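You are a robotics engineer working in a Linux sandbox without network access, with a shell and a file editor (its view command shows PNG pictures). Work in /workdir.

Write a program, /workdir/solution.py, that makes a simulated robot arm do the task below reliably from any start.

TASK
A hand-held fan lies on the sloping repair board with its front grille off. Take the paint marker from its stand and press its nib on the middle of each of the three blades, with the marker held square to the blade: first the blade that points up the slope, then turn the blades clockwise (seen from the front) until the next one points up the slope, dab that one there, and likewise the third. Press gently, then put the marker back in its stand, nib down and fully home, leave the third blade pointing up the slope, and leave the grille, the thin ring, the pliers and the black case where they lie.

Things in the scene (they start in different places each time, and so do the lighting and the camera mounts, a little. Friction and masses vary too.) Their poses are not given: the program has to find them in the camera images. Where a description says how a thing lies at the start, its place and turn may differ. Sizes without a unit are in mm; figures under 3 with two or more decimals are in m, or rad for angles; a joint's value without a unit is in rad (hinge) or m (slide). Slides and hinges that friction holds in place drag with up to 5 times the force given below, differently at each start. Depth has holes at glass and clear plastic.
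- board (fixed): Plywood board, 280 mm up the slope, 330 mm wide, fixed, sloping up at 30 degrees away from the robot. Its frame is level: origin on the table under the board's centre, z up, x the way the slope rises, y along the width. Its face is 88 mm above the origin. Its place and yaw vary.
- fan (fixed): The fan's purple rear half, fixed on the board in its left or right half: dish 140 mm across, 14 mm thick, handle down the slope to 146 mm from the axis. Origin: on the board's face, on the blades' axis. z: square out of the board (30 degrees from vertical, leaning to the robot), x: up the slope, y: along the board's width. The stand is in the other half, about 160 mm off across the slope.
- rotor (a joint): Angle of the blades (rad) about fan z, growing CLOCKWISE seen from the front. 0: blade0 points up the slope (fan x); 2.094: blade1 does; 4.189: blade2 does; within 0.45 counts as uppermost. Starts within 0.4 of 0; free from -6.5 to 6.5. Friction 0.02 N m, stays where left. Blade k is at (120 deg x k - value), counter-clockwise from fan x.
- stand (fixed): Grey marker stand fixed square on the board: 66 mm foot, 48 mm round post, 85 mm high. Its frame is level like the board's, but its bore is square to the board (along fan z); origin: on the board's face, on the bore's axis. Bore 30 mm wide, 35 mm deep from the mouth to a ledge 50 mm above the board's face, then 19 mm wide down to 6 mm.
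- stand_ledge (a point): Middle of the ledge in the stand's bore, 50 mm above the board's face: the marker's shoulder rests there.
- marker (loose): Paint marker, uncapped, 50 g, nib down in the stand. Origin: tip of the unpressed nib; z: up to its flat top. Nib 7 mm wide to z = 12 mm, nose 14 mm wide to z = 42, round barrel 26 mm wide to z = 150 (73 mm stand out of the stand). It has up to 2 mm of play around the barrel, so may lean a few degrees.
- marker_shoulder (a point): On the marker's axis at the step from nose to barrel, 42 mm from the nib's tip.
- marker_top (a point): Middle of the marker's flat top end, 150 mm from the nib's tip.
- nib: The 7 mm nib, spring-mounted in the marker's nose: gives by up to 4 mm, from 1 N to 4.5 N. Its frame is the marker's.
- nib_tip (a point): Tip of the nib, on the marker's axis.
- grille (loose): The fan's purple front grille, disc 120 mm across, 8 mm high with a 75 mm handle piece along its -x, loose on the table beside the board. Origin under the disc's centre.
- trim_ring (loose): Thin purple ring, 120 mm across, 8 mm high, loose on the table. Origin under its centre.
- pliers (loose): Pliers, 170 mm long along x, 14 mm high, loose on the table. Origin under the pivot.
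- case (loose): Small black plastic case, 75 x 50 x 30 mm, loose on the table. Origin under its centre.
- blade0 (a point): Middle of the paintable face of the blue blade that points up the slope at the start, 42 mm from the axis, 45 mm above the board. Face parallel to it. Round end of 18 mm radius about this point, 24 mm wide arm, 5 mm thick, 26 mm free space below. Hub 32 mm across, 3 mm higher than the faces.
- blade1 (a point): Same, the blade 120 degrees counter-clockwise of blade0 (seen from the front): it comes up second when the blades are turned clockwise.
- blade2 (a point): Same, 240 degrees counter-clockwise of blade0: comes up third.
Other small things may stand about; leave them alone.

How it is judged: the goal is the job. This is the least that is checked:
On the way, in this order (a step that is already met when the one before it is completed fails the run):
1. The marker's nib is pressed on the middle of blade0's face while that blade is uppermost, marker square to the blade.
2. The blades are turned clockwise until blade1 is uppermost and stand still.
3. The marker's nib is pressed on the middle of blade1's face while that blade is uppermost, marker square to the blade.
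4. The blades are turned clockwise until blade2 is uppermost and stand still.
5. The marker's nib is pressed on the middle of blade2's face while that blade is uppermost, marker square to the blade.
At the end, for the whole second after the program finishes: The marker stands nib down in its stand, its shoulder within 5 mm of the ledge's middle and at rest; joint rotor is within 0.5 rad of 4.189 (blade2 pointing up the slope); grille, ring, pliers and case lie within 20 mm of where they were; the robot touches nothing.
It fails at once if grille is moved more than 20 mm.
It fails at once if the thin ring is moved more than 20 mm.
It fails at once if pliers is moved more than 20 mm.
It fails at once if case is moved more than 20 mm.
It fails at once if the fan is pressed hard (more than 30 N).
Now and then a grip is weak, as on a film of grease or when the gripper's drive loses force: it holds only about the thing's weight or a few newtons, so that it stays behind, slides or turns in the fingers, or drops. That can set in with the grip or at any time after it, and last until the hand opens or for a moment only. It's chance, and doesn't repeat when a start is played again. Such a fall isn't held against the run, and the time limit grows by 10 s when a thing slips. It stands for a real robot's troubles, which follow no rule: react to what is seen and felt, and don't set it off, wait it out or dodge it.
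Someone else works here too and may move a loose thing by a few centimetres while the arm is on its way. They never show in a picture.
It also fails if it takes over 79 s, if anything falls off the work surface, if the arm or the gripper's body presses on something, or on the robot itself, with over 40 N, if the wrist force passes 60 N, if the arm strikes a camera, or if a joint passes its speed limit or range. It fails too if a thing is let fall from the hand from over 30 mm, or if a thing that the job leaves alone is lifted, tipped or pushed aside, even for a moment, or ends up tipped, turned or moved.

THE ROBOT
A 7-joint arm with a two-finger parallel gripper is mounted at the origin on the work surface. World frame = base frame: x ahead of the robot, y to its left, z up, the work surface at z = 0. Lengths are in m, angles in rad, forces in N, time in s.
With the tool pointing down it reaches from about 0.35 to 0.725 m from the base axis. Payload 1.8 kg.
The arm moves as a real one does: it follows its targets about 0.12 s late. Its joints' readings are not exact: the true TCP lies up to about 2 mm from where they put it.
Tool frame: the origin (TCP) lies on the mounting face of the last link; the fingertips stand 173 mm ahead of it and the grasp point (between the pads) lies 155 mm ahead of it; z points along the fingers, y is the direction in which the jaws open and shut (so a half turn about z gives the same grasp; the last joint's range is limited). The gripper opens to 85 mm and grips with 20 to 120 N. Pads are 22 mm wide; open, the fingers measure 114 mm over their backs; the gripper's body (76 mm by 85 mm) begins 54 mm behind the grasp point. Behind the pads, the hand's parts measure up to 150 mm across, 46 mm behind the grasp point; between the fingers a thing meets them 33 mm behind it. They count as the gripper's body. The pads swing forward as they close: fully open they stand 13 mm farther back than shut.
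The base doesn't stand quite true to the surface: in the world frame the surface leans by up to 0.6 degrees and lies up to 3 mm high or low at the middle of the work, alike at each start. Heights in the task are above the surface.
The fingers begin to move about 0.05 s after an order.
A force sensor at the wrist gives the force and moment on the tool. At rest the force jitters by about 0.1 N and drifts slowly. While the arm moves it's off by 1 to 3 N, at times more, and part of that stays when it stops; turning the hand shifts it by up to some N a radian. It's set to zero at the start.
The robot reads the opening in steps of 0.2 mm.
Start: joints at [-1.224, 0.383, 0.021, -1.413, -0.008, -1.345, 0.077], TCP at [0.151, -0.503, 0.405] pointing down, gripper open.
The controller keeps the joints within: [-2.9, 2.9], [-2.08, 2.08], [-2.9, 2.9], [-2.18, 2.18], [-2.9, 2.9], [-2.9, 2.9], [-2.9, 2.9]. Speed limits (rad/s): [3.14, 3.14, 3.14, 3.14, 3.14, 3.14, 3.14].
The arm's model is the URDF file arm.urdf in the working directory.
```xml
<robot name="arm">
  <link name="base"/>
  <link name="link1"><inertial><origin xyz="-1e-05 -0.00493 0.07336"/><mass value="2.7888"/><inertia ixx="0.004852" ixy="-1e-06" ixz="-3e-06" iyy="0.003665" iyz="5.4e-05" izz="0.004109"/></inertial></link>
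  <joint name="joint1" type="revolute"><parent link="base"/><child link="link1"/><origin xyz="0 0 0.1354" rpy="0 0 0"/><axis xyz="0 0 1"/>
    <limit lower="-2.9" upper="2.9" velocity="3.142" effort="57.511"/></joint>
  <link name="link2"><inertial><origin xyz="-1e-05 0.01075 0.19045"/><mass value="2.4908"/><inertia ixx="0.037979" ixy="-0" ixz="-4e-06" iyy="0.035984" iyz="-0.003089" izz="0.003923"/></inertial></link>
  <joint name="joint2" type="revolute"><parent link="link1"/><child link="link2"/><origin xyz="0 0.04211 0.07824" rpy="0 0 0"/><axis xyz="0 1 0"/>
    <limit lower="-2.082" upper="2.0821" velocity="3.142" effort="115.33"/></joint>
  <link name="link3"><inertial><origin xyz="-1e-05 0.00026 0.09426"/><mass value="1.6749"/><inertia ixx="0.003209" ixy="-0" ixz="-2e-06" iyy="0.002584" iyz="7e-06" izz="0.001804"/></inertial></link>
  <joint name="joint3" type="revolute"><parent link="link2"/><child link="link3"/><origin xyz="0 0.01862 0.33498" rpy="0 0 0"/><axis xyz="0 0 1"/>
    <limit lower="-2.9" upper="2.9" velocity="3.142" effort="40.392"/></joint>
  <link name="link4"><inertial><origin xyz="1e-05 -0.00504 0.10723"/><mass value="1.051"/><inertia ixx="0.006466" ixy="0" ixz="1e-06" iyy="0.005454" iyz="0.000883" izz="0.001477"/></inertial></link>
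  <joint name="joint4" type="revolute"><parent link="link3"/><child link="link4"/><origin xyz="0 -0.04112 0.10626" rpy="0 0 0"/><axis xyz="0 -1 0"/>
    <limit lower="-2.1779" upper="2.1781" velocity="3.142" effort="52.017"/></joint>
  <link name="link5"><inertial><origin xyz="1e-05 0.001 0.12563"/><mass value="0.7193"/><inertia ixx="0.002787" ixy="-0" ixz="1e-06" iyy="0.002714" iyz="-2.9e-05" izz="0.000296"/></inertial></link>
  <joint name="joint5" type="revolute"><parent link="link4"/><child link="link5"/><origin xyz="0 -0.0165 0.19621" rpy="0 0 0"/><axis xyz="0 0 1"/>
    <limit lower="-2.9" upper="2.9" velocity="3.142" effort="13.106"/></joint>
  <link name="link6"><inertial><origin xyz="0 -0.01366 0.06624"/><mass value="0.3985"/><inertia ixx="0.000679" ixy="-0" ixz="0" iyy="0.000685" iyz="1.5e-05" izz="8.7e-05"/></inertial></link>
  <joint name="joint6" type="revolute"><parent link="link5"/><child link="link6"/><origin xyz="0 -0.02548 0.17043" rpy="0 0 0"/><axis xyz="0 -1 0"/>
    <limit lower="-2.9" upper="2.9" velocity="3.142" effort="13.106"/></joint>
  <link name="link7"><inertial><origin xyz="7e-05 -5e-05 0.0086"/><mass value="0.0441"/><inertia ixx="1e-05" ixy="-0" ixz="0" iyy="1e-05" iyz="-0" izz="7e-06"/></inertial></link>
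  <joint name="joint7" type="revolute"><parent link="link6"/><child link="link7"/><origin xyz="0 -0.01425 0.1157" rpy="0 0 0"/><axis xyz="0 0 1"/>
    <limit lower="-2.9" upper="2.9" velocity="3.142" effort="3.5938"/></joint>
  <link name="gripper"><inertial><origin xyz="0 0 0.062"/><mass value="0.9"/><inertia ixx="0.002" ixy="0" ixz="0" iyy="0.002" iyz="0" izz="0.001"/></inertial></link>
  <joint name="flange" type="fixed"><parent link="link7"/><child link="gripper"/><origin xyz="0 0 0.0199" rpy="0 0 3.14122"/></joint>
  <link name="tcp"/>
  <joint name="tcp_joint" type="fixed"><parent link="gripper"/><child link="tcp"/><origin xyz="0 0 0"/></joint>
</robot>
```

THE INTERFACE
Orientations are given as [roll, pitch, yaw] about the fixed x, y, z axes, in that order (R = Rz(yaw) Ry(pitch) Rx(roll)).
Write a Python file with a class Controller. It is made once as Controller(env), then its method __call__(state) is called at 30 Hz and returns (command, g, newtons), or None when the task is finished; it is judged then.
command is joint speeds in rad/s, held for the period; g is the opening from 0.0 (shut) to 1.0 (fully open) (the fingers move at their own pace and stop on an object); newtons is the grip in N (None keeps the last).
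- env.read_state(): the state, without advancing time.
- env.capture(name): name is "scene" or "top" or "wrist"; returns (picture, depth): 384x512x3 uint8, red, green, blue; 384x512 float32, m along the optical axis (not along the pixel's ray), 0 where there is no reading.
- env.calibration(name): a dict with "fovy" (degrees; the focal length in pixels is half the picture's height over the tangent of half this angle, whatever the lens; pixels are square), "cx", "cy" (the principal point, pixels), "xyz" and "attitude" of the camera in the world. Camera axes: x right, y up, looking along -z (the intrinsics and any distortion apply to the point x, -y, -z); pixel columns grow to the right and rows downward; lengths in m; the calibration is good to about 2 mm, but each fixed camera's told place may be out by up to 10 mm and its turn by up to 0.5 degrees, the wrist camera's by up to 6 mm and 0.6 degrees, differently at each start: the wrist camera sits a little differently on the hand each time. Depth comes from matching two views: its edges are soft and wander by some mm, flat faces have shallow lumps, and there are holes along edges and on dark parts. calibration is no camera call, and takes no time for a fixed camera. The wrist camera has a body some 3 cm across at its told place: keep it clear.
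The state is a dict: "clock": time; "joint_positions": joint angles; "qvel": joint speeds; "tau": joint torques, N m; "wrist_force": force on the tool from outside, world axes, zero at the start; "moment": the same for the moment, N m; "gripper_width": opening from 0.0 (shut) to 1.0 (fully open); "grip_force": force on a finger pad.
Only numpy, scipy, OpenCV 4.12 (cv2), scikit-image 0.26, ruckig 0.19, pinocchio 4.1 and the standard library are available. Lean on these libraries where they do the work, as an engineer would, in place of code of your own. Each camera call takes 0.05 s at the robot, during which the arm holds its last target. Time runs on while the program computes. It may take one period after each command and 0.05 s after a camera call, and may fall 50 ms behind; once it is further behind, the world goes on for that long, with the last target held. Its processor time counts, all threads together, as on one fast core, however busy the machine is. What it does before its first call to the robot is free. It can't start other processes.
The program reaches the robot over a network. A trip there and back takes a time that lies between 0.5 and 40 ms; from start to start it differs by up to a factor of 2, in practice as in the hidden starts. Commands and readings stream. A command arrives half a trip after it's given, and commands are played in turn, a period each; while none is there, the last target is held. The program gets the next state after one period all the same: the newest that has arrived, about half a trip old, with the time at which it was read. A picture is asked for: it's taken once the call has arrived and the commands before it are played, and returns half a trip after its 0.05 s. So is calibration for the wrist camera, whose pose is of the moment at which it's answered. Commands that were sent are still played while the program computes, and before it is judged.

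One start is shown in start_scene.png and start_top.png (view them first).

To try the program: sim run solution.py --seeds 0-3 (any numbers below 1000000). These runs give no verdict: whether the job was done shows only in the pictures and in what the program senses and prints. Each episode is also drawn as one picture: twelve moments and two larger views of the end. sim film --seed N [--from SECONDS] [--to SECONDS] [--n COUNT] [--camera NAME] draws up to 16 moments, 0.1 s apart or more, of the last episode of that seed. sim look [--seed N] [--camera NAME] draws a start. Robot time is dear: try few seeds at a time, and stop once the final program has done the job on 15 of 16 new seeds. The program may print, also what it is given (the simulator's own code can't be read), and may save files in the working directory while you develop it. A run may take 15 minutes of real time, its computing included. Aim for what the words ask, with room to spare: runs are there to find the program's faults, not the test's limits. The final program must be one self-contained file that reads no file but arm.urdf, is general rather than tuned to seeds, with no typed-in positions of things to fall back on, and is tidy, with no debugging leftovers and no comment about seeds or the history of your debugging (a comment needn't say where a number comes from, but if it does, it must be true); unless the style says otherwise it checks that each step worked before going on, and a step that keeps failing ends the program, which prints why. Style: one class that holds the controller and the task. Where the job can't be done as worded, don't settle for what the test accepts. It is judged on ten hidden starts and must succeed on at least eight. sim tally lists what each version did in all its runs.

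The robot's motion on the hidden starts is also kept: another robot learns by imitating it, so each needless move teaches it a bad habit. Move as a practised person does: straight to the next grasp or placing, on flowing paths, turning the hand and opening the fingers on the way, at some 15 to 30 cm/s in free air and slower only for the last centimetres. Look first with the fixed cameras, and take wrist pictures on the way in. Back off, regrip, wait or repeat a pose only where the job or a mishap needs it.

View /workdir/start_scene.png

View /workdir/start_top.png

```bash
cd /workdir; ls -la; sim --help; sim run --help; sim look --help; sim film --help; cat arm.urdf | head -5; nproc; python3 --version
```

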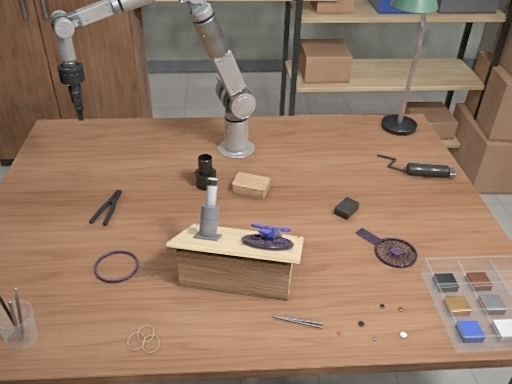

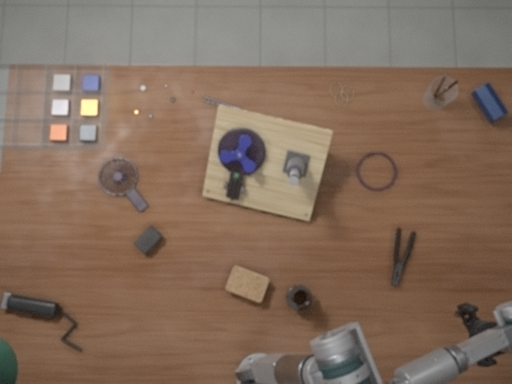

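```text
total 508
drwxr-xr-x  3 agent agent   4096 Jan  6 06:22 .
drwxr-xr-x 23 root  root    4096 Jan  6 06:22 ..
-rw-r--r--  1 agent agent   3446 Jan  1  1970 arm.urdf
drwxr-xr-x  2 agent agent   4096 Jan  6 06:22 pics
-rw-r--r--  1 agent agent 268322 Jan  1  1970 start_scene.png
-rw-r--r--  1 agent agent 233393 Jan  1  1970 start_top.png
usage: sim [-h] {run,look,film,tally} ...

positional arguments:
  {run,look,film,tally}

options:
  -h, --help            show this help message and exit
usage: sim run [-h] [--seeds SEEDS] [--film] program

positional arguments:
  program

options:
  -h, --help     show this help message and exit
  --seeds SEEDS
  --film
usage: sim look [-h] [--seed SEED] [--camera CAMERA]

options:
  -h, --help       show this help message and exit
  --seed SEED
  --camera CAMERA
usage: sim film [-h] [--seed SEED] [--from START] [--to STOP] [--n N]
                [--camera CAMERA]

options:
  -h, --help       show this help message and exit
  --seed SEED
  --from START
  --to STOP
  --n N
  --camera CAMERA
<robot name="arm">
  <link name="base"/>
  <link name="link1"><inertial><origin xyz="-1e-05 -0.00493 0.07336"/><mass value="2.7888"/><inertia ixx="0.004852" ixy="-1e-06" ixz="-3e-06" iyy="0.003665" iyz="5.4e-05" izz="0.004109"/></inertial></link>
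  <joint name="joint1" type="revolute"><parent link="base"/><child link="link1"/><origin xyz="0 0 0.1354" rpy="0 0 0"/><axis xyz="0 0 1"/>
    <limit lower="-2.9" upper="2.9" velocity="3.142" effort="57.511"/></joint>
4
Python 3.13.15
```

```bash
cd /workdir; ls pics; for s in 1 2 3; do sim look --seed $s --camera top; done; sim look --seed 1 --camera wrist; sim look --seed 1; ls pics; sim tally
```

```text
picture: /workdir/pics/look_1.png
picture: /workdir/pics/look_2.png
picture: /workdir/pics/look_3.png
picture: /workdir/pics/look_4.png
picture: /workdir/pics/look_5.png
look_1.png
look_2.png
look_3.png
look_4.png
look_5.png
no runs yet
```

```bash
cd /workdir; python3 -c "
import cv2,numpy as np
im=[cv2.imread(f'pics/look_{i}.png') for i in range(1,6)]
print([i.shape for i in im])
im=[cv2.resize(i,(512,384)) for i in im]+[np.zeros((384,512,3),np.uint8)]
cv2.imwrite('pics/m.png',np.vstack([np.hstack(im[:3]),np.hstack(im[3:])]))
"
```

View /workdir/pics/m.png

```text
[(384, 512, 3), (384, 512, 3), (384, 512, 3), (384, 512, 3), (384, 512, 3)]
```

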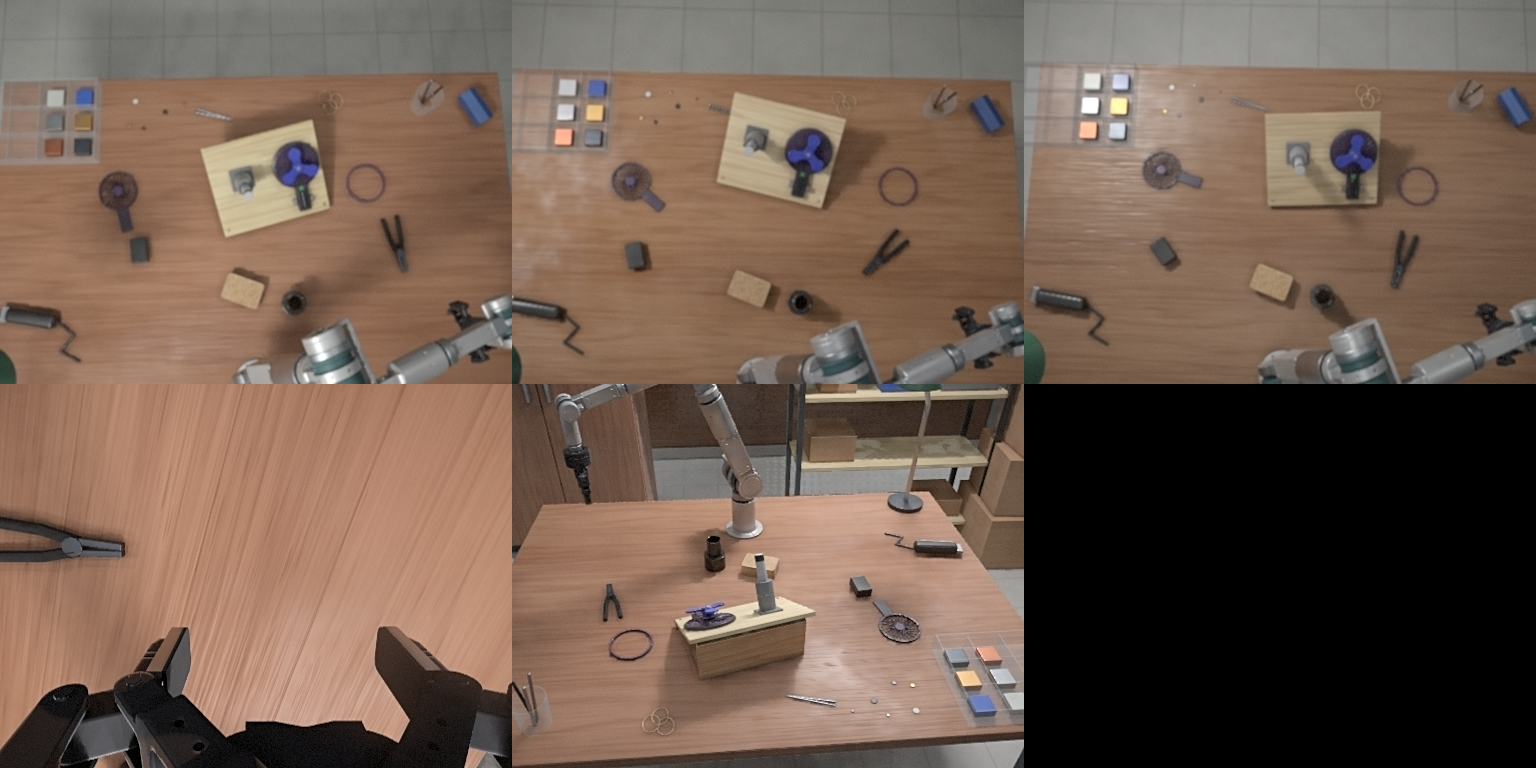

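```bash
cd /workdir; mkdir -p dev data; cat > dev/probe0.py <<'E'
import numpy as np, pickle, time, os
class Controller:
    def __init__(s, env):
        s.env=env
        d={}
        d['state']=env.read_state()
        for n in ['top','scene','wrist']:
            d[n]=env.capture(n); d[n+'_cal']=env.calibration(n)
            print(n,d[n+'_cal'])
        print(d['state'], env.read_state()['clock'])
        k=len([f for f in os.listdir('/workdir/data') if f.startswith('p0')])
        pickle.dump(d,open(f'/workdir/data/p0_{time.time_ns()}.pkl','wb'))
    def __call__(s,st):
        return None
E
sim run dev/probe0.py --seeds 0-5; ls data
```

```text
seed 0: ran (1.45 s)
  peaks (forces smoothed over 0.04 s; joint_speed as a share of its limit): {'wrist_N': 0.03, 'joint_speed': 0.0}
  printed:
    top {'fovy': 40.2891955802672, 'cx': 253.3421335366626, 'cy': 199.8764587312721, 'xyz': array([0.26012549, 0.00922516, 1.57182024]), 'attitude': array([ 0.17776841, -0.00749422, -1.58096423])}
    scene {'fovy': 41.223167701592516, 'cx': 247.86372041263033, 'cy': 194.25340672619257, 'xyz': array([ 1.62891756, -0.0530313 ,  1.05858242]), 'attitude': array([ 0.89945811, -0.00186247,  1.51227731])}
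    wrist {'fovy': 63.51579672527924, 'cx': 254.57040346814264, 'cy': 187.82165969357368, 'xyz': array([ 0.19056127, -0.56232769,  0.37321207]), 'attitude': array([-0.27468458,  0.00785065, -2.84189279])}
    {'clock': 0.0, 'joint_positions': array([-1.22336516e+00,  3.83316959e-01,  2.60406538e-02, -1.41731773e+00,
           -1.23016336e-03, -1.34219502e+00,  7.23959059e-02]), 'qvel': array([-2.94837212e-03, -1.84692527e-03, -2.33430781e-03,  5.89828951e-05,
            2.64507579e-03,  4.35275491e-03,  5.61625547e-04]), 'tau': array([-2.96727895e-01, -2.25303121e+01, -8.10795427e-01,  7.35379993e+00,
           -4.42118566e-01, -1.71683577e-01,  5.16324625e-03]), 'wrist_force': array([0., 0., 0.]), 'moment': array([-0.00270967, -0.00175272, -0.00407577]), 'grip_force': 0.0, 'gripper_width': 0.9990632318501171} 0.15
seed 1: ran (1.45 s)
  peaks (forces smoothed over 0.04 s; joint_speed as a share of its limit): {'wrist_N': 0.03, 'joint_speed': 0.0}
  printed:
    top {'fovy': 40.2891955802672, 'cx': 253.3421335366626, 'cy': 199.8764587312721, 'xyz': array([0.23758592, 0.0214303 , 1.58951059]), 'attitude': array([ 1.84633831e-01,  1.10621532e-03, -1.59050819e+00])}
    scene {'fovy': 41.223167701592516, 'cx': 247.86372041263033, 'cy': 194.25340672619257, 'xyz': array([ 1.63364615, -0.07356716,  1.0165401 ]), 'attitude': array([ 0.91419095, -0.003376  ,  1.49057633])}
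    wrist {'fovy': 63.51579672527924, 'cx': 254.57040346814264, 'cy': 187.82165969357368, 'xyz': array([ 0.19055472, -0.56232901,  0.37321268]), 'attitude': array([-0.27468458,  0.00785065, -2.84189279])}
    {'clock': 0.0, 'joint_positions': array([-1.22335070e+00,  3.83330211e-01,  2.60204883e-02, -1.41733213e+00,
           -1.22607864e-03, -1.34215678e+00,  7.23673250e-02]), 'qvel': array([-0.00241538, -0.00049333,  0.00461956,  0.00321212,  0.0031026 ,
            0.00158613,  0.00160585]), 'tau': array([-2.95974225e-01, -2.25247041e+01, -8.08099446e-01,  7.36047566e+00,
           -4.37123010e-01, -1.69529704e-01,  5.07543969e-03]), 'wrist_force': array([0., 0., 0.]), 'moment': array([ 0.00402202, -0.00920219,  0.00272256]), 'grip_force': 0.0, 'gripper_width': 0.9990632318501171} 0.15
seed 2: ran (1.46 s)
  peaks (forces smoothed over 0.04 s; joint_speed as a share of its limit): {'wrist_N': 0.03, 'joint_speed': 0.0}
  printed:
    top {'fovy': 40.2891955802672, 'cx': 253.3421335366626, 'cy': 199.8764587312721, 'xyz': array([0.25247445, 0.03654001, 1.5992575 ]), 'attitude': array([ 0.1831405 , -0.02837194, -1.55714601])}
    scene {'fovy': 41.223167701592516, 'cx': 247.86372041263033, 'cy': 194.25340672619257, 'xyz': array([ 1.64703246, -0.04377686,  1.04040937]), 'attitude': array([0.90193739, 0.02146092, 1.5133866 ])}
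    wrist {'fovy': 63.51579672527924, 'cx': 254.57040346814264, 'cy': 187.82165969357368, 'xyz': array([ 0.19055512, -0.56233174,  0.37321211]), 'attitude': array([-0.2746833 ,  0.00785861, -2.84188842])}
    {'clock': 0.0, 'joint_positions': array([-1.22333123e+00,  3.83330705e-01,  2.60297883e-02, -1.41731908e+00,
           -1.24181058e-03, -1.34214517e+00,  7.23769616e-02]), 'qvel': array([ 0.00296853,  0.00096091,  0.00286855, -0.00259821,  0.00265266,
           -0.00027363,  0.00047917]), 'tau': array([-2.96829066e-01, -2.25298516e+01, -8.16481080e-01,  7.35373876e+00,
           -4.40582188e-01, -1.71302969e-01, -9.02717432e-04]), 'wrist_force': array([0., 0., 0.]), 'moment': array([ 0.00101293,  0.00528452, -0.00287815]), 'grip_force': 0.0, 'gripper_width': 0.9990632318501171} 0.1583
seed 3: ran (1.45 s)
  peaks (forces smoothed over 0.04 s; joint_speed as a share of its limit): {'wrist_N': 0.03, 'joint_speed': 0.0}
  printed:
    top {'fovy': 40.2891955802672, 'cx': 253.3421335366626, 'cy': 199.8764587312721, 'xyz': array([0.26503798, 0.01999184, 1.59949917]), 'attitude': array([ 0.15671506, -0.00526959, -1.54748278])}
    scene {'fovy': 41.223167701592516, 'cx': 247.86372041263033, 'cy': 194.25340672619257, 'xyz': array([ 1.64754998, -0.05830308,  1.04207657]), 'attitude': array([0.89910865, 0.01387089, 1.51209623])}
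    wrist {'fovy': 63.51579672527924, 'cx': 254.57040346814264, 'cy': 187.82165969357368, 'xyz': array([ 0.19055804, -0.56232755,  0.37321266]), 'attitude': array([-0.27468458,  0.00785065, -2.84189279])}
    {'clock': 0.0, 'joint_positions': array([-1.22334526e+00,  3.83328104e-01,  2.60153459e-02, -1.41732072e+00,
           -1.20661726e-03, -1.34216439e+00,  7.23815212e-02]), 'qvel': array([ 1.06598238e-03,  1.68026412e-03, -3.50113781e-05, -1.74957799e-03,
            8.86810470e-04, -3.39820523e-03,  3.86201160e-06]), 'tau': array([-2.91135461e-01, -2.25274568e+01, -8.13553193e-01,  7.34861722e+00,
           -4.40727986e-01, -1.68047932e-01,  6.24585811e-03]), 'wrist_force': array([0., 0., 0.]), 'moment': array([-0.00267683, -0.00372127, -0.00569047]), 'grip_force': 0.0, 'gripper_width': 0.9990632318501171} 0.15
seed 4: ran (1.45 s)
  peaks (forces smoothed over 0.04 s; joint_speed as a share of its limit): {'wrist_N': 0.03, 'joint_speed': 0.0}
  printed:
    top {'fovy': 40.2891955802672, 'cx': 253.3421335366626, 'cy': 199.8764587312721, 'xyz': array([0.23945405, 0.00775832, 1.59125461]), 'attitude': array([ 0.18555547,  0.00389176, -1.56157138])}
    scene {'fovy': 41.223167701592516, 'cx': 247.86372041263033, 'cy': 194.25340672619257, 'xyz': array([ 1.64467944, -0.03441209,  1.04496273]), 'attitude': array([0.92151447, 0.01471228, 1.50818892])}
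    wrist {'fovy': 63.51579672527924, 'cx': 254.57040346814264, 'cy': 187.82165969357368, 'xyz': array([ 0.19055326, -0.56232916,  0.37321286]), 'attitude': array([-0.27468458,  0.00785065, -2.84189279])}
    {'clock': 0.0, 'joint_positions': array([-1.22334729e+00,  3.83330819e-01,  2.60257051e-02, -1.41730913e+00,
           -1.22306233e-03, -1.34216538e+00,  7.23501425e-02]), 'qvel': array([-3.57368986e-04, -1.95597743e-03, -9.89032096e-04,  9.18588852e-04,
            2.28471111e-03, -1.91061718e-03, -5.58823197e-06]), 'tau': array([-2.94816529e-01, -2.25343902e+01, -8.15602546e-01,  7.35476721e+00,
           -4.43279146e-01, -1.63920121e-01, -2.26126033e-03]), 'wrist_force': array([0., 0., 0.]), 'moment': array([ 0.01056958, -0.00759151,  0.01135052]), 'grip_force': 0.0, 'gripper_width': 0.9990632318501171} 0.15
seed 5: ran (1.45 s)
  peaks (forces smoothed over 0.04 s; joint_speed as a share of its limit): {'wrist_N': 0.03, 'joint_speed': 0.0}
  printed:
    top {'fovy': 40.2891955802672, 'cx': 253.3421335366626, 'cy': 199.8764587312721, 'xyz': array([0.24966241, 0.03190227, 1.57998545]), 'attitude': array([ 0.17569161, -0.01945264, -1.58962628])}
    scene {'fovy': 41.223167701592516, 'cx': 247.86372041263033, 'cy': 194.25340672619257, 'xyz': array([ 1.63723448, -0.06281614,  1.04289928]), 'attitude': array([ 0.90633821, -0.00849401,  1.52298162])}
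    wrist {'fovy': 63.51579672527924, 'cx': 254.57040346814264, 'cy': 187.82165969357368, 'xyz': array([ 0.19055529, -0.56233168,  0.37321162]), 'attitude': array([-0.27468458,  0.00785065, -2.84189279])}
    {'clock': 0.0, 'joint_positions': array([-1.22334417e+00,  3.83315487e-01,  2.60219452e-02, -1.41734277e+00,
           -1.22031546e-03, -1.34218355e+00,  7.23457630e-02]), 'qvel': array([-1.09128279e-03, -3.56829959e-03,  1.79263216e-03,  2.16442900e-06,
            2.49340218e-03, -5.77746673e-03, -2.11880860e-03]), 'tau': array([-2.92477437e-01, -2.25357523e+01, -8.10462704e-01,  7.34603588e+00,
           -4.44291127e-01, -1.72695712e-01,  7.45179571e-03]), 'wrist_force': array([0., 0., 0.]), 'moment': array([-0.00089325,  0.00239095,  0.00383272]), 'grip_force': 0.0, 'gripper_width': 0.9990632318501171} 0.15
6 run
p0_1799216600950207356.pkl
p0_1799216601538997791.pkl
p0_1799216602343250203.pkl
p0_1799216604395781091.pkl
p0_1799216617447923434.pkl
p0_1799216617448755023.pkl
```

```bash
cd /workdir; cat > dev/v0.py <<'E'
import pickle,glob,cv2,numpy as np
from scipy.spatial.transform import Rotation as Rot
import pinocchio as pin
def cloud(dep,c):
    f=192/np.tan(np.radians(c['fovy'])/2)
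    v,u=np.mgrid[:384,:512]
    P=np.stack([(u-c['cx'])/f*dep,-(v-c['cy'])/f*dep,-dep],-1)
    return P@Rot.from_euler('xyz',c['attitude']).as_matrix().T+c['xyz']
if __name__=='__main__':
  rows=[]
  for fn in sorted(glob.glob('data/p0*'))[:3]:
    d=pickle.load(open(fn,'rb'))
    r=[]
    for n,box in (('top',(170,70,370,250)),('scene',(140,140,340,320))):
        im,dep=d[n];P=cloud(dep,d[n+'_cal'])
        z=cv2.applyColorMap(np.clip(P[...,2]/0.25*255,0,255).astype(np.uint8),cv2.COLORMAP_TURBO);z[dep==0]=0
        for a in (im[...,::-1],z):
            r.append(cv2.resize(a[box[1]:box[3],box[0]:box[2]],None,fx=2.4,fy=2.4,interpolation=cv2.INTER_NEAREST))
    rows.append(np.hstack(r))
  cv2.imwrite('pics/m.png',np.vstack(rows))
  m=pin.buildModelFromUrdf('arm.urdf');da=m.createData()
  q=d['state']['joint_positions'];pin.framesForwardKinematics(m,da,q);T=da.oMf[m.getFrameId('tcp')]
  print(T)
  c=d['wrist_cal'];Tc=pin.SE3(Rot.from_euler('xyz',c['attitude']).as_matrix(),c['xyz']);print(T.inverse()*Tc)
  rows=[]
  for fn in sorted(glob.glob('data/p0*')):
    d=pickle.load(open(fn,'rb'));im,dep=d['wrist']
    z=cv2.applyColorMap(np.clip(dep/0.45*255,0,255).astype(np.uint8),cv2.COLORMAP_TURBO);z[dep==0]=0
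    rows.append(np.hstack([im[...,::-1],z]))
  cv2.imwrite('pics/m2.png',np.hstack([np.vstack(rows[:3]),np.vstack(rows[3:])]))
E
python3 dev/v0.py
```

View /workdir/pics/m.png

View /workdir/pics/m2.png

```text
  R =
   0.295421   -0.955337  0.00754919
  -0.955366   -0.295397  0.00410609
-0.00169269 -0.00842526   -0.999963
  p =  0.154013 -0.501633  0.402875

  R =
-0.000179192     0.962969     0.269611
           1  0.000325278 -0.000497164
-0.000566452     0.269611    -0.962969
  p =  0.0688353 -0.0167299   0.029688
```

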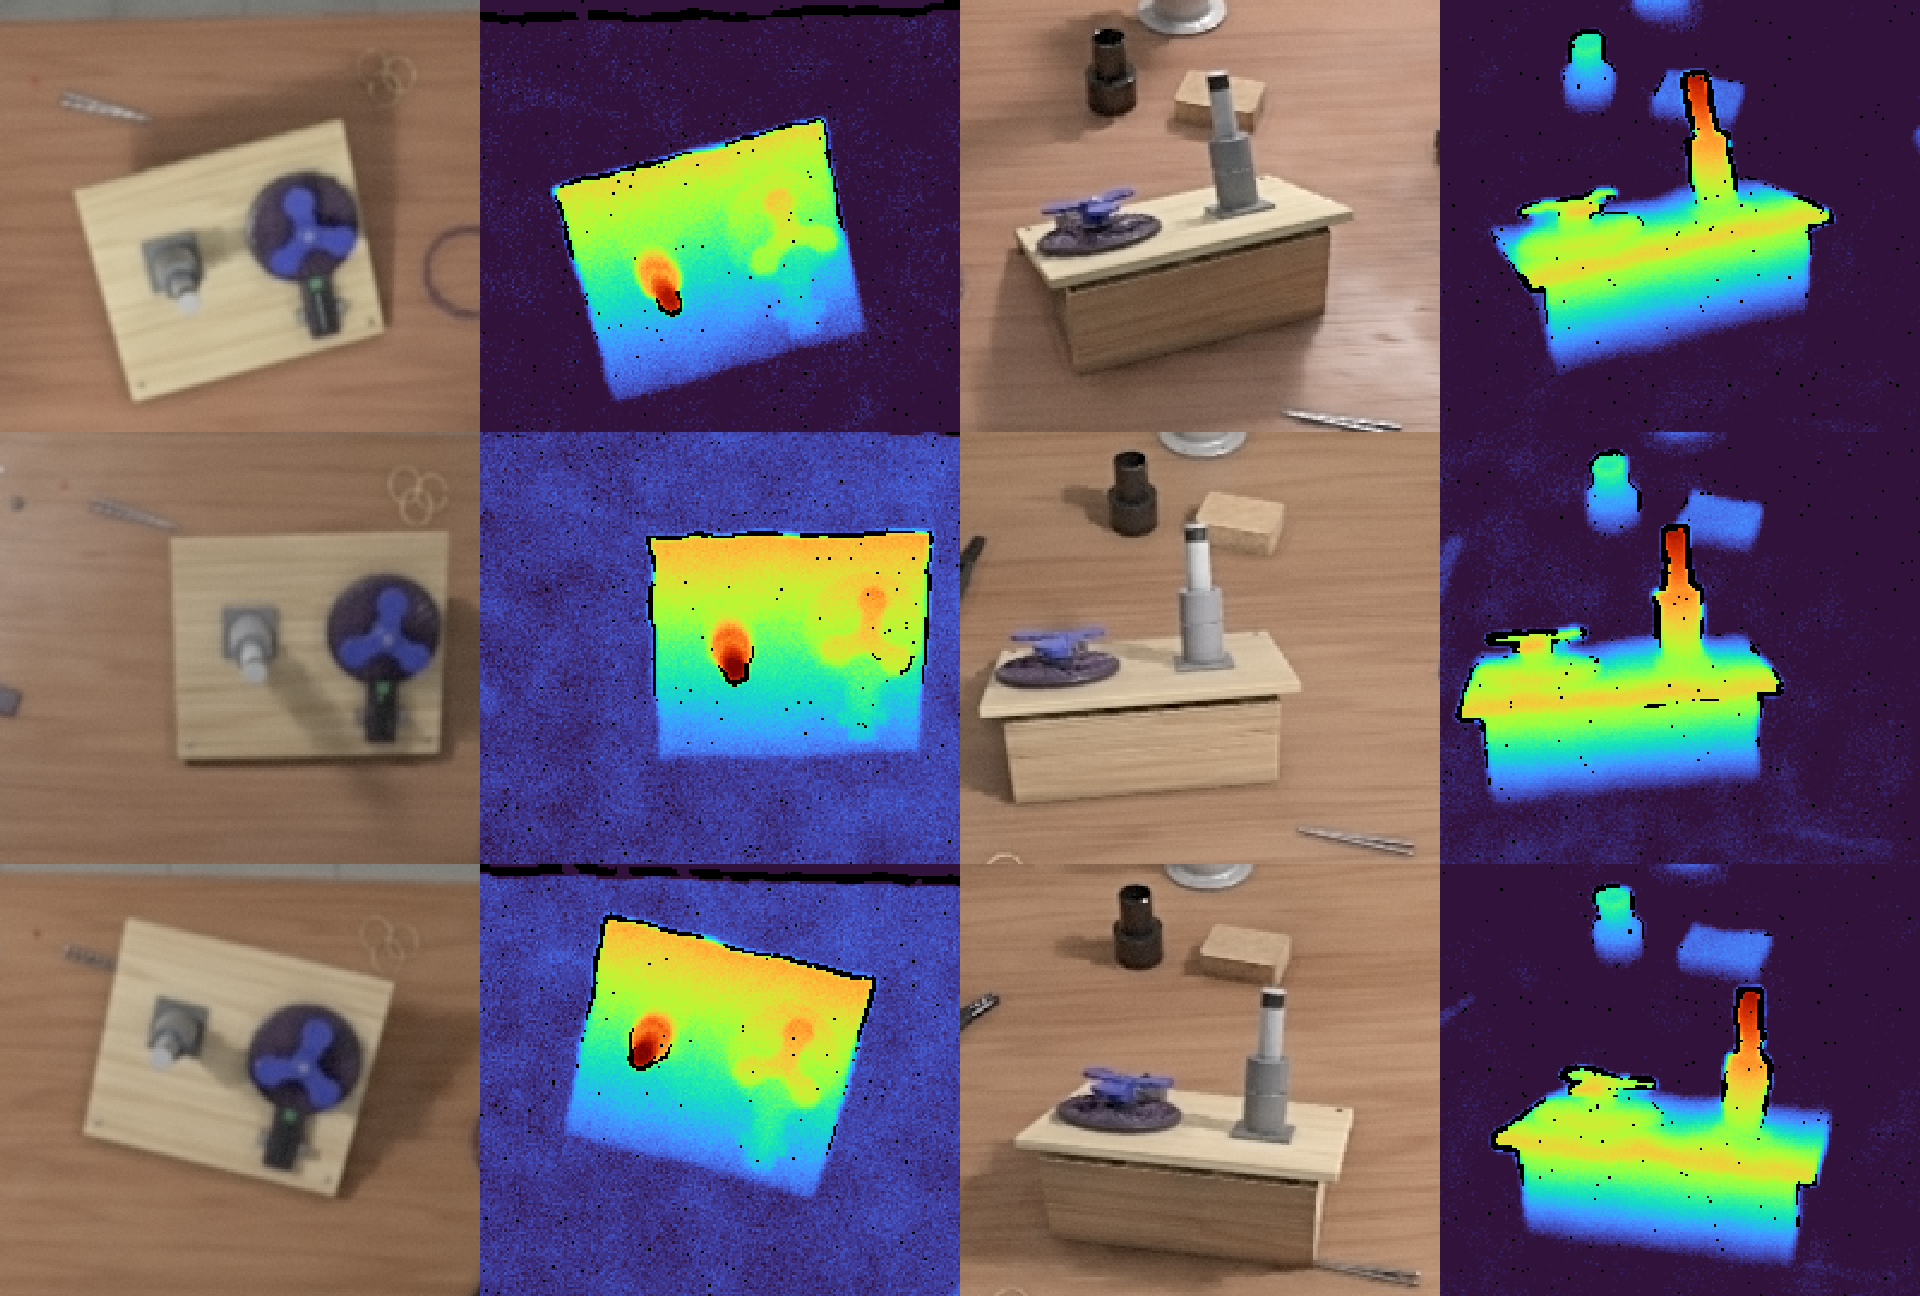

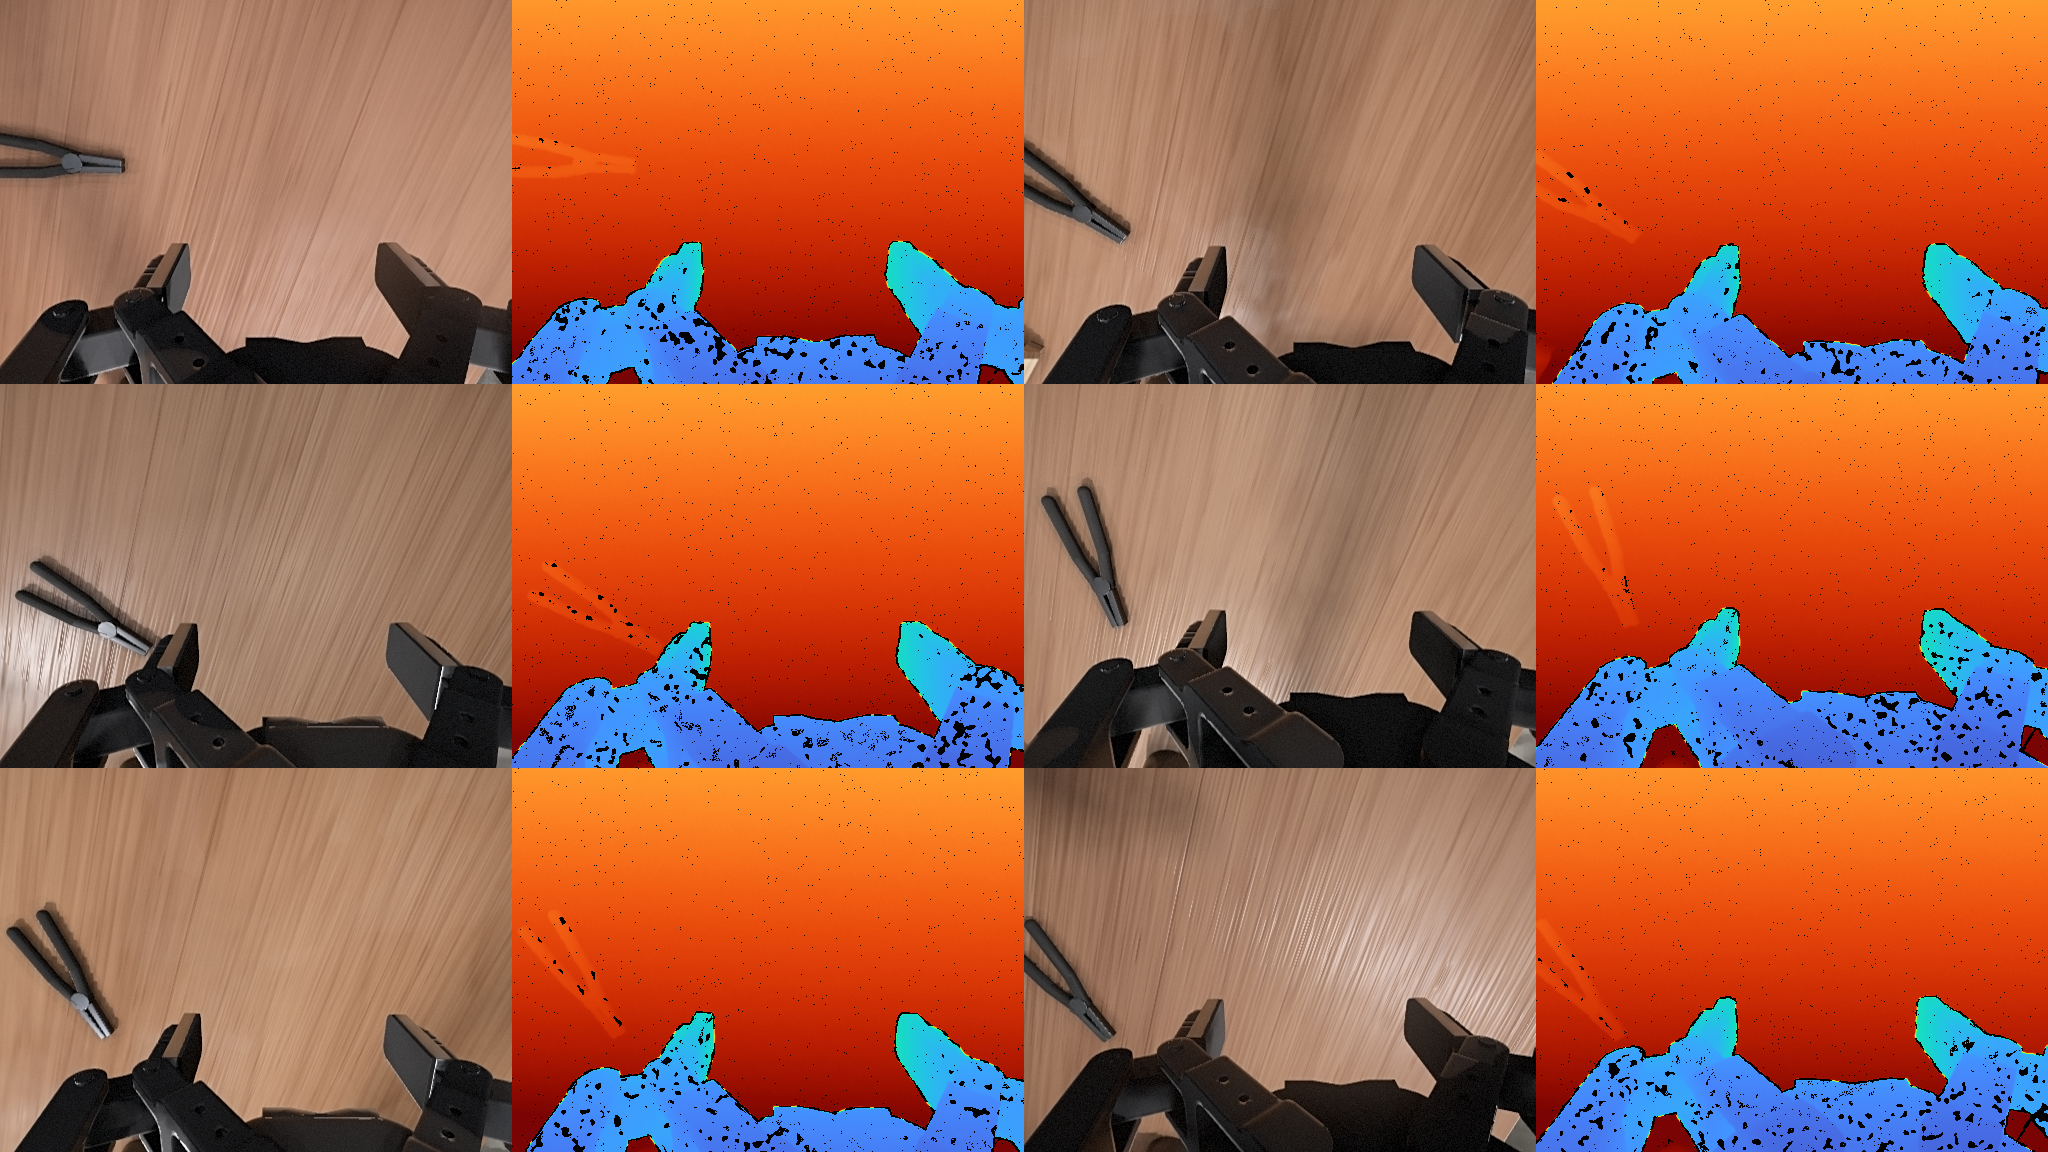

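```bash
cd /workdir; cat > dev/v1.py <<'E'
import sys;sys.path.insert(0,'dev')
from v0 import *
np.set_printoptions(precision=4,suppress=True,linewidth=160)
tiles=[]
for fn in sorted(glob.glob('data/p0*')):
    d=pickle.load(open(fn,'rb'))
    im,dep=d['top'];P=cloud(dep,d['top_cal'])
    ok=(dep>0)&(P[...,0]>0.3)&(P[...,0]<0.9)&(abs(P[...,1])<0.4)
    tab=np.median(P[ok&(P[...,2]<0.03),2])
    m=(ok&(P[...,2]>tab+0.025)).astype(np.uint8)
    n,l,st,_=cv2.connectedComponentsWithStats(m);k=1+st[1:,4].argmax();Q=P[l==k]
    w=np.ones(len(Q),bool)
    for th in (0.03,0.015,0.008,0.005,0.005):
        A=np.c_[Q[:,:2],np.ones(len(Q))];c=np.linalg.lstsq(A[w],Q[w,2],rcond=None)[0];w=abs(A@c-Q[:,2])<th
    nn=np.array([-c[0],-c[1],1]);nn/=np.linalg.norm(nn)
    h=(Q[:,2]-A@c)*nn[2]
    print('tab',tab,'tilt',np.degrees(np.arccos(nn[2])),'yaw',np.arctan2(c[1],c[0]),'ctr',Q[w].mean(0),'top',Q[h>0.14].mean(0),h.max(), 'rot',Q[(h>0.035)&(h<0.055)&(im[l==k][:,2]>1.4*im[l==k][:,0])].mean(0))
    im,dep=d['wrist']
    for box in ((140,225,220,315),(360,225,440,315)):
        z=cv2.applyColorMap(np.clip((dep-0.10)/0.06*255,0,255).astype(np.uint8),cv2.COLORMAP_TURBO);z[dep==0]=0
        tiles.append(np.vstack([cv2.resize(a[box[1]:box[3],box[0]:box[2]],None,fx=4,fy=4,interpolation=cv2.INTER_NEAREST) for a in (im[...,::-1],z)]))
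cv2.imwrite('pics/m.png',np.vstack([np.hstack(tiles[:6]),np.hstack(tiles[6:])]))
E
python3 dev/v1.py
```

View /workdir/pics/m.png

```text
tab -0.0018263290633701024 tilt 29.528007909059355 yaw 0.223724940502247 ctr [0.5804 0.0033 0.0915] top [0.5068 0.0313 0.231 ] 0.16612726094266927 rot [ 0.6027 -0.1109  0.1363]
tab 0.014307452555793798 tilt 29.722146491181356 yaw -0.012489307287866727 ctr [ 0.6298 -0.0809  0.1091] top [ 0.5662 -0.0389  0.2466] 0.15800719424662513 rot [ 0.6273 -0.2013  0.1555]
tab 0.013611154026452743 tilt 30.323194567890734 yaw -0.26291316975879897 ctr [ 0.6925 -0.0205  0.109 ] top [0.6428 0.0464 0.2461] 0.16092659630870818 rot [ 0.6612 -0.1219  0.1546]
tab 0.008204108812675859 tilt 30.131280642141714 yaw -0.3059417867033098 ctr [0.592  0.0031 0.1028] top [0.5472 0.0781 0.2404] 0.16367093800088092 rot [ 0.5542 -0.0913  0.1491]
tab -0.0019851056142525803 tilt 30.19870095978699 yaw -0.1320834651996236 ctr [0.5376 0.0676 0.0916] top [0.4638 0.02   0.2308] 0.16566512391186058 rot [0.5387 0.1613 0.1356]
tab -0.005529229555293336 tilt 29.439957236372244 yaw -0.2738068973958198 ctr [ 0.6254 -0.0431  0.0893] top [0.5739 0.0178 0.2273] 0.16447305765936066 rot [ 0.586  -0.1428  0.1325]
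```

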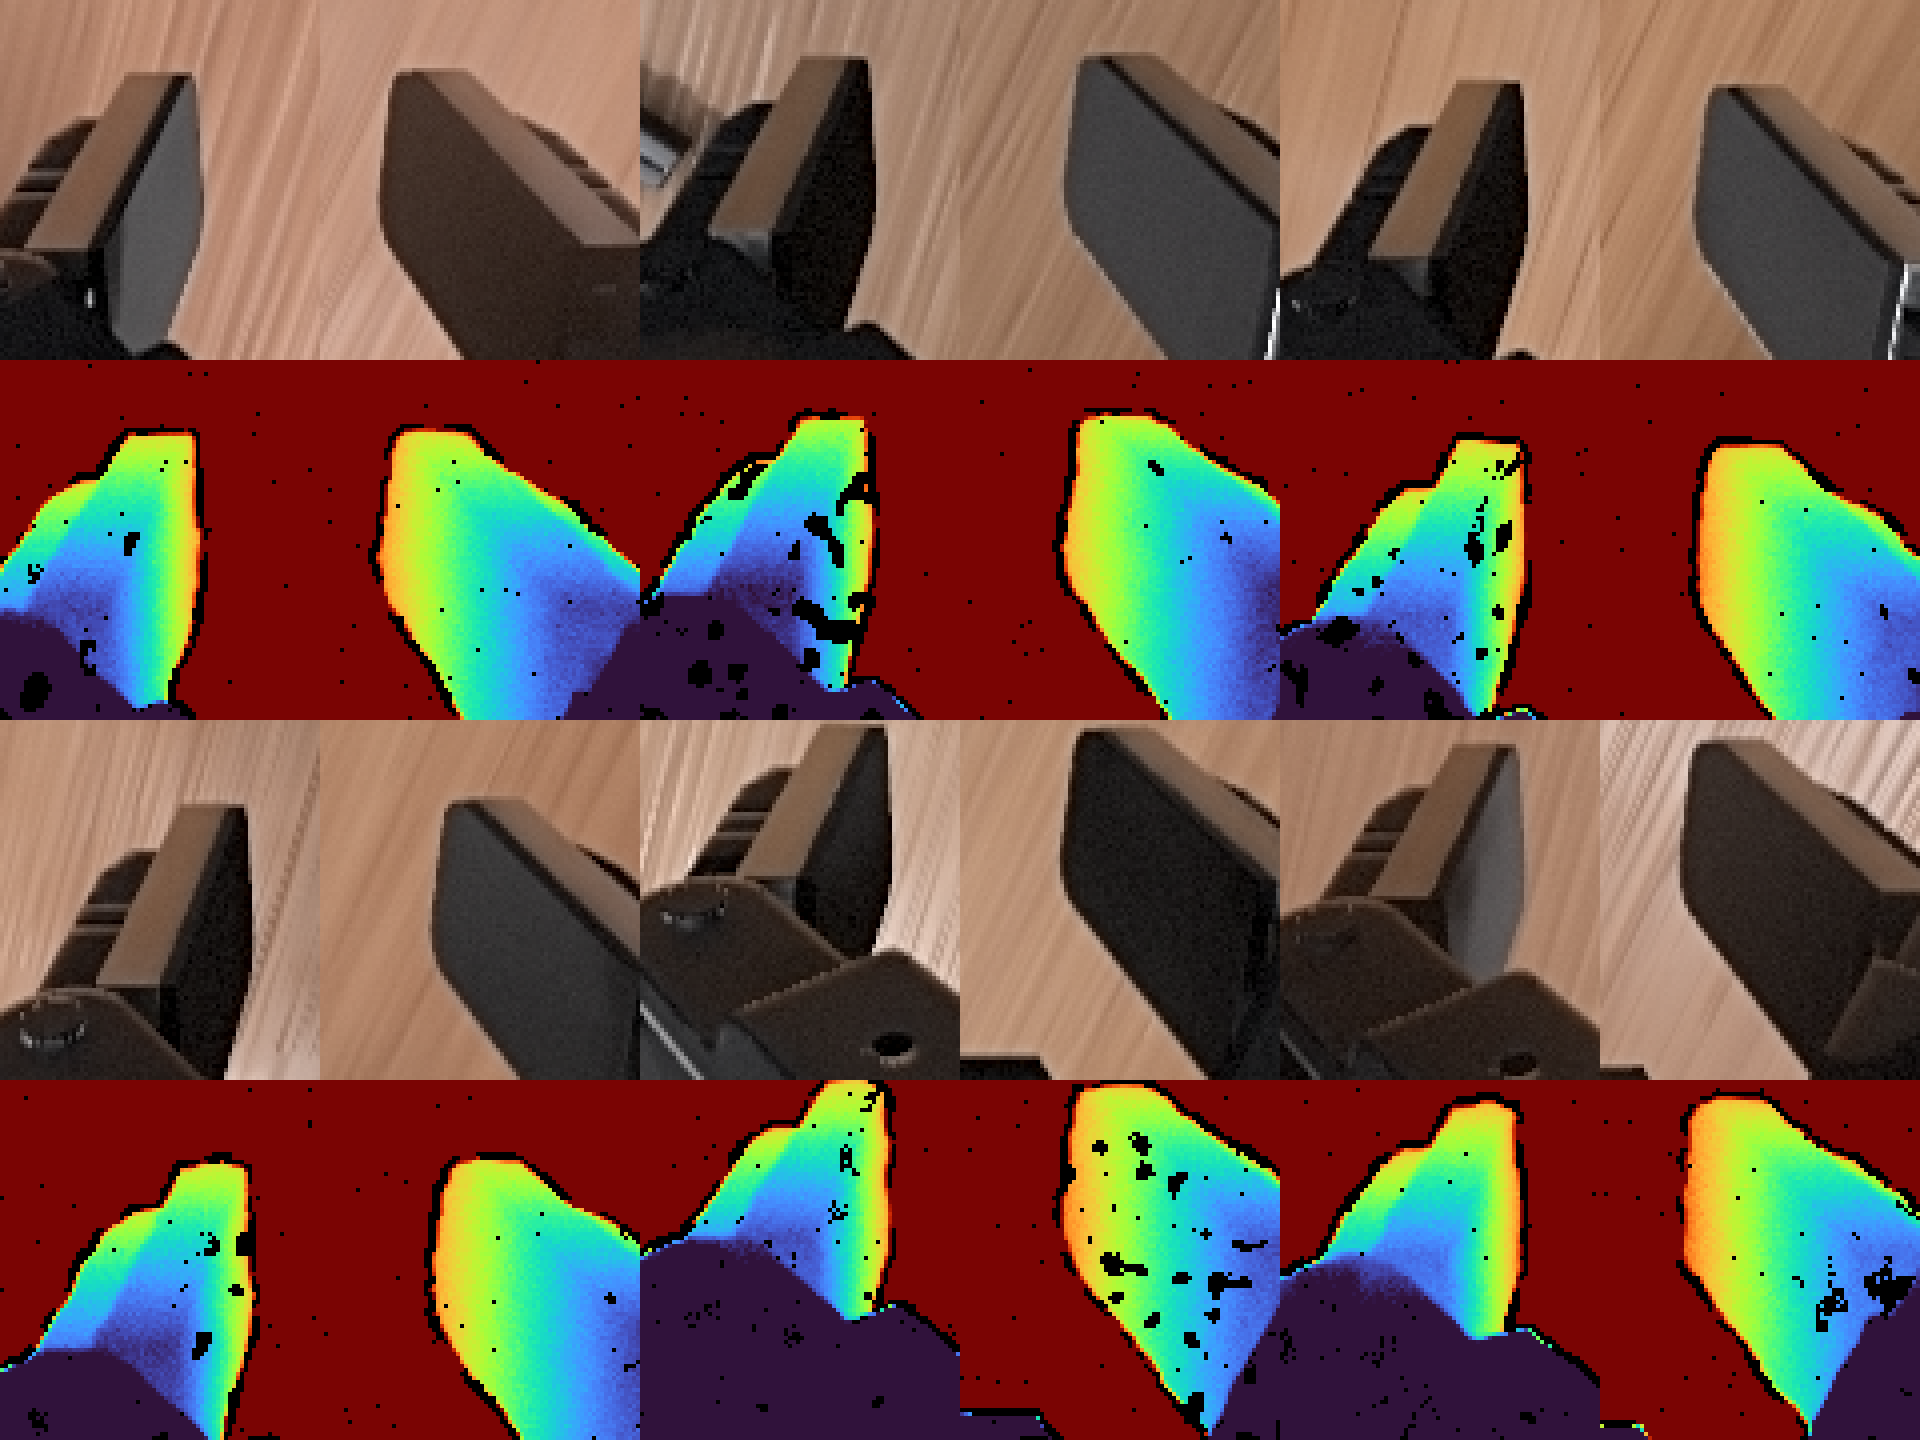

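```bash
cd /workdir; cat > dev/probe1.py <<'E'
import numpy as np, pickle, time, os, cv2
import pinocchio as pin, ruckig
from scipy.spatial.transform import Rotation as Rot
DT=1/30
def cloud(dep,c):
    f=192/np.tan(np.radians(c['fovy'])/2)
    v,u=np.mgrid[:384,:512]
    P=np.stack([(u-c['cx'])/f*dep,-(v-c['cy'])/f*dep,-dep],-1)
    return P@Rot.from_euler('xyz',c['attitude']).as_matrix().T+c['xyz']
class Controller:
    def __init__(s, env):
        s.env=env
        s.m=pin.buildModelFromUrdf('arm.urdf');s.d=s.m.createData()
        f=s.m.frames[s.m.getFrameId('tcp')]
        s.f=s.m.addFrame(pin.Frame('grasp',f.parentJoint,f.placement*pin.SE3(np.eye(3),np.array([0,0,.155])),pin.FrameType.OP_FRAME));s.d=s.m.createData()
        s.st=env.read_state();s.q=s.st['joint_positions'].copy()
        T=s.fk(s.q);s.p=T.translation.copy();s.R=T.rotation.copy();s.gp=s.p.copy();s.gR=s.R.copy()
        s.strokes=[];s.log=[];s.pics=[];s.g=1.0
        s.gen=s.task()
    def fk(s,q):
        pin.framesForwardKinematics(s.m,s.d,q);return s.d.oMf[s.f].copy()
    def move(s,p,R,v):
        dp=p-s.gp;dr=pin.log3(R@s.gR.T);L=max(np.linalg.norm(dp),np.linalg.norm(dr)*.25,1e-5)
        i=ruckig.InputParameter(1);i.target_position=[L];i.max_velocity=[v];i.max_acceleration=[.7];i.max_jerk=[3.]
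        t=ruckig.Trajectory(1);ruckig.Ruckig(1).calculate(i,t)
        s.strokes.append([t,0.,0.,dp/L,dr/L]);s.gp=p.copy();s.gR=R.copy()
    def until(s,left=0):
        while s.strokes and max(k[0].duration-k[1] for k in s.strokes)>left: yield
    def wait(s,t):
        for _ in range(round(t/DT)): yield
    def snap(s,tag,n='wrist'):
        a=s.env.read_state();im=s.env.capture(n);b=s.env.read_state();c=s.env.calibration(n);e=s.env.read_state()
        s.pics.append(dict(tag=tag,im=im[0],dep=im[1],cal=c,a=a,b=b,e=e));return im[0],im[1],c
    def task(s):
        im,dep,c=s.snap('top','top');s.snap('start')
        P=cloud(dep,c)
        ok=(dep>0)&(P[...,0]>0.3)&(P[...,0]<0.9)&(abs(P[...,1])<0.4)
        tab=np.median(P[ok&(P[...,2]<0.03),2])
        m=(ok&(P[...,2]>tab+0.025)).astype(np.uint8)
        n,l,st,_=cv2.connectedComponentsWithStats(m);k=1+st[1:,4].argmax();Q=P[l==k]
        w=np.ones(len(Q),bool)
        for th in (0.03,0.015,0.008,0.005,0.005):
            A=np.c_[Q[:,:2],np.ones(len(Q))];c=np.linalg.lstsq(A[w],Q[w,2],rcond=None)[0];w=abs(A@c-Q[:,2])<th
        n=np.array([-c[0],-c[1],1]);n/=np.linalg.norm(n)
        h=(Q[:,2]-A@c)*n[2]
        top=Q[h>0.14].mean(0)-[0,0,tab];rot=Q[(h>0.035)&(h<0.055)&(im[l==k][:,2]>1.4*im[l==k][:,0])].mean(0)-[0,0,tab]
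        y=np.cross([0,0,1],-n);y/=np.linalg.norm(y);x=np.cross(y,n)
        R=np.c_[-y,-x,-n];print(R,np.linalg.det(R))
        s.move(top+.11*n,R,.3);yield from s.until(.7)
        s.snap('mv1');yield from s.until(.3)
        s.snap('mv2');yield from s.until();yield from s.wait(.6)
        s.snap('hover')
        s.move(top+.05*n,R,.1);yield from s.until(.4);s.snap('mv3');yield from s.until();yield from s.wait(.6)
        s.snap('low')
        s.g=.31
        s.move(top+.08*n,R,.1);yield from s.until(.2)
        s.move(rot+.042*x+.17*n,R,.25);yield from s.until(.3);s.snap('mv4');yield from s.until();yield from s.wait(.6)
        s.snap('fan')
        s.move(rot+.042*x+.14*n,R,.1);yield from s.until(.1)
        s.move(rot+.042*x+.125*n,R,.01);yield from s.until();yield from s.wait(.6)
        s.snap('fanlow')
        pickle.dump((s.log,s.pics),open(f'/workdir/data/p1_{time.time_ns()}.pkl','wb'))
    def __call__(s,st):
        s.st=st
        try: next(s.gen)
        except StopIteration: return None
        for k in s.strokes:
            k[1]=min(k[1]+DT,k[0].duration);a=k[0].at_time(k[1])[0][0];d=a-k[2];k[2]=a
            s.p=s.p+d*k[3];s.R=pin.exp3(d*k[4])@s.R
        s.strokes=[k for k in s.strokes if k[1]<k[0].duration]
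        q=s.q.copy()
        for it in range(3):
            T=s.fk(q);e=np.r_[s.p-T.translation,pin.log3(s.R@T.rotation.T)]
            J=pin.computeFrameJacobian(s.m,s.d,q,s.f,pin.LOCAL_WORLD_ALIGNED)
            W=np.diag([1,1,.15,1,1,1,1.])
            q+=W@J.T@np.linalg.solve(J@W@J.T+1e-6*np.eye(6),e)
        v=np.clip((q-s.q)/DT,-2.5,2.5);s.log.append((st,s.q.copy(),s.p.copy()));s.q=s.q+v*DT
        return v,s.g,40
E
sim run dev/probe1.py --seeds 0-2; ls data
```

```text
seed 0: ran (12.15 s)
  peaks (forces smoothed over 0.04 s; joint_speed as a share of its limit): {'wrist_N': 2.59, 'joint_speed': 0.48}
  printed:
    [[-0.30119136 -0.8247158   0.47867277]
     [-0.95356372  0.26049363 -0.15119294]
     [ 0.         -0.50198299 -0.86487749]] 0.9999999999999994
seed 1: ran (11.88 s)
  peaks (forces smoothed over 0.04 s; joint_speed as a share of its limit): {'wrist_N': 2.67, 'joint_speed': 0.5}
  printed:
    [[ 0.22186326 -0.84842969  0.48056607]
     [-0.97507779 -0.19304652  0.10934508]
     [-0.         -0.49284896 -0.87011488]] 1.0000000000000002
seed 2: ran (12.26 s)
  peaks (forces smoothed over 0.04 s; joint_speed as a share of its limit): {'wrist_N': 2.71, 'joint_speed': 0.38}
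  printed:
    [[-0.25989472 -0.83352936  0.48752799]
     [-0.96563696  0.22433884 -0.13121489]
     [ 0.         -0.5048771  -0.86319124]] 0.9999999999999999
seed 0 drawn, picture: /workdir/pics/film_9_0.png
seed 1 drawn, picture: /workdir/pics/film_9_1.png
seed 2 drawn, picture: /workdir/pics/film_9_2.png
3 run
p0_1799216600950207356.pkl
p0_1799216601538997791.pkl
p0_1799216602343250203.pkl
p0_1799216604395781091.pkl
p0_1799216617447923434.pkl
p0_1799216617448755023.pkl
p1_1799216877567118439.pkl
p1_1799216879477688897.pkl
p1_1799216881803130243.pkl
```

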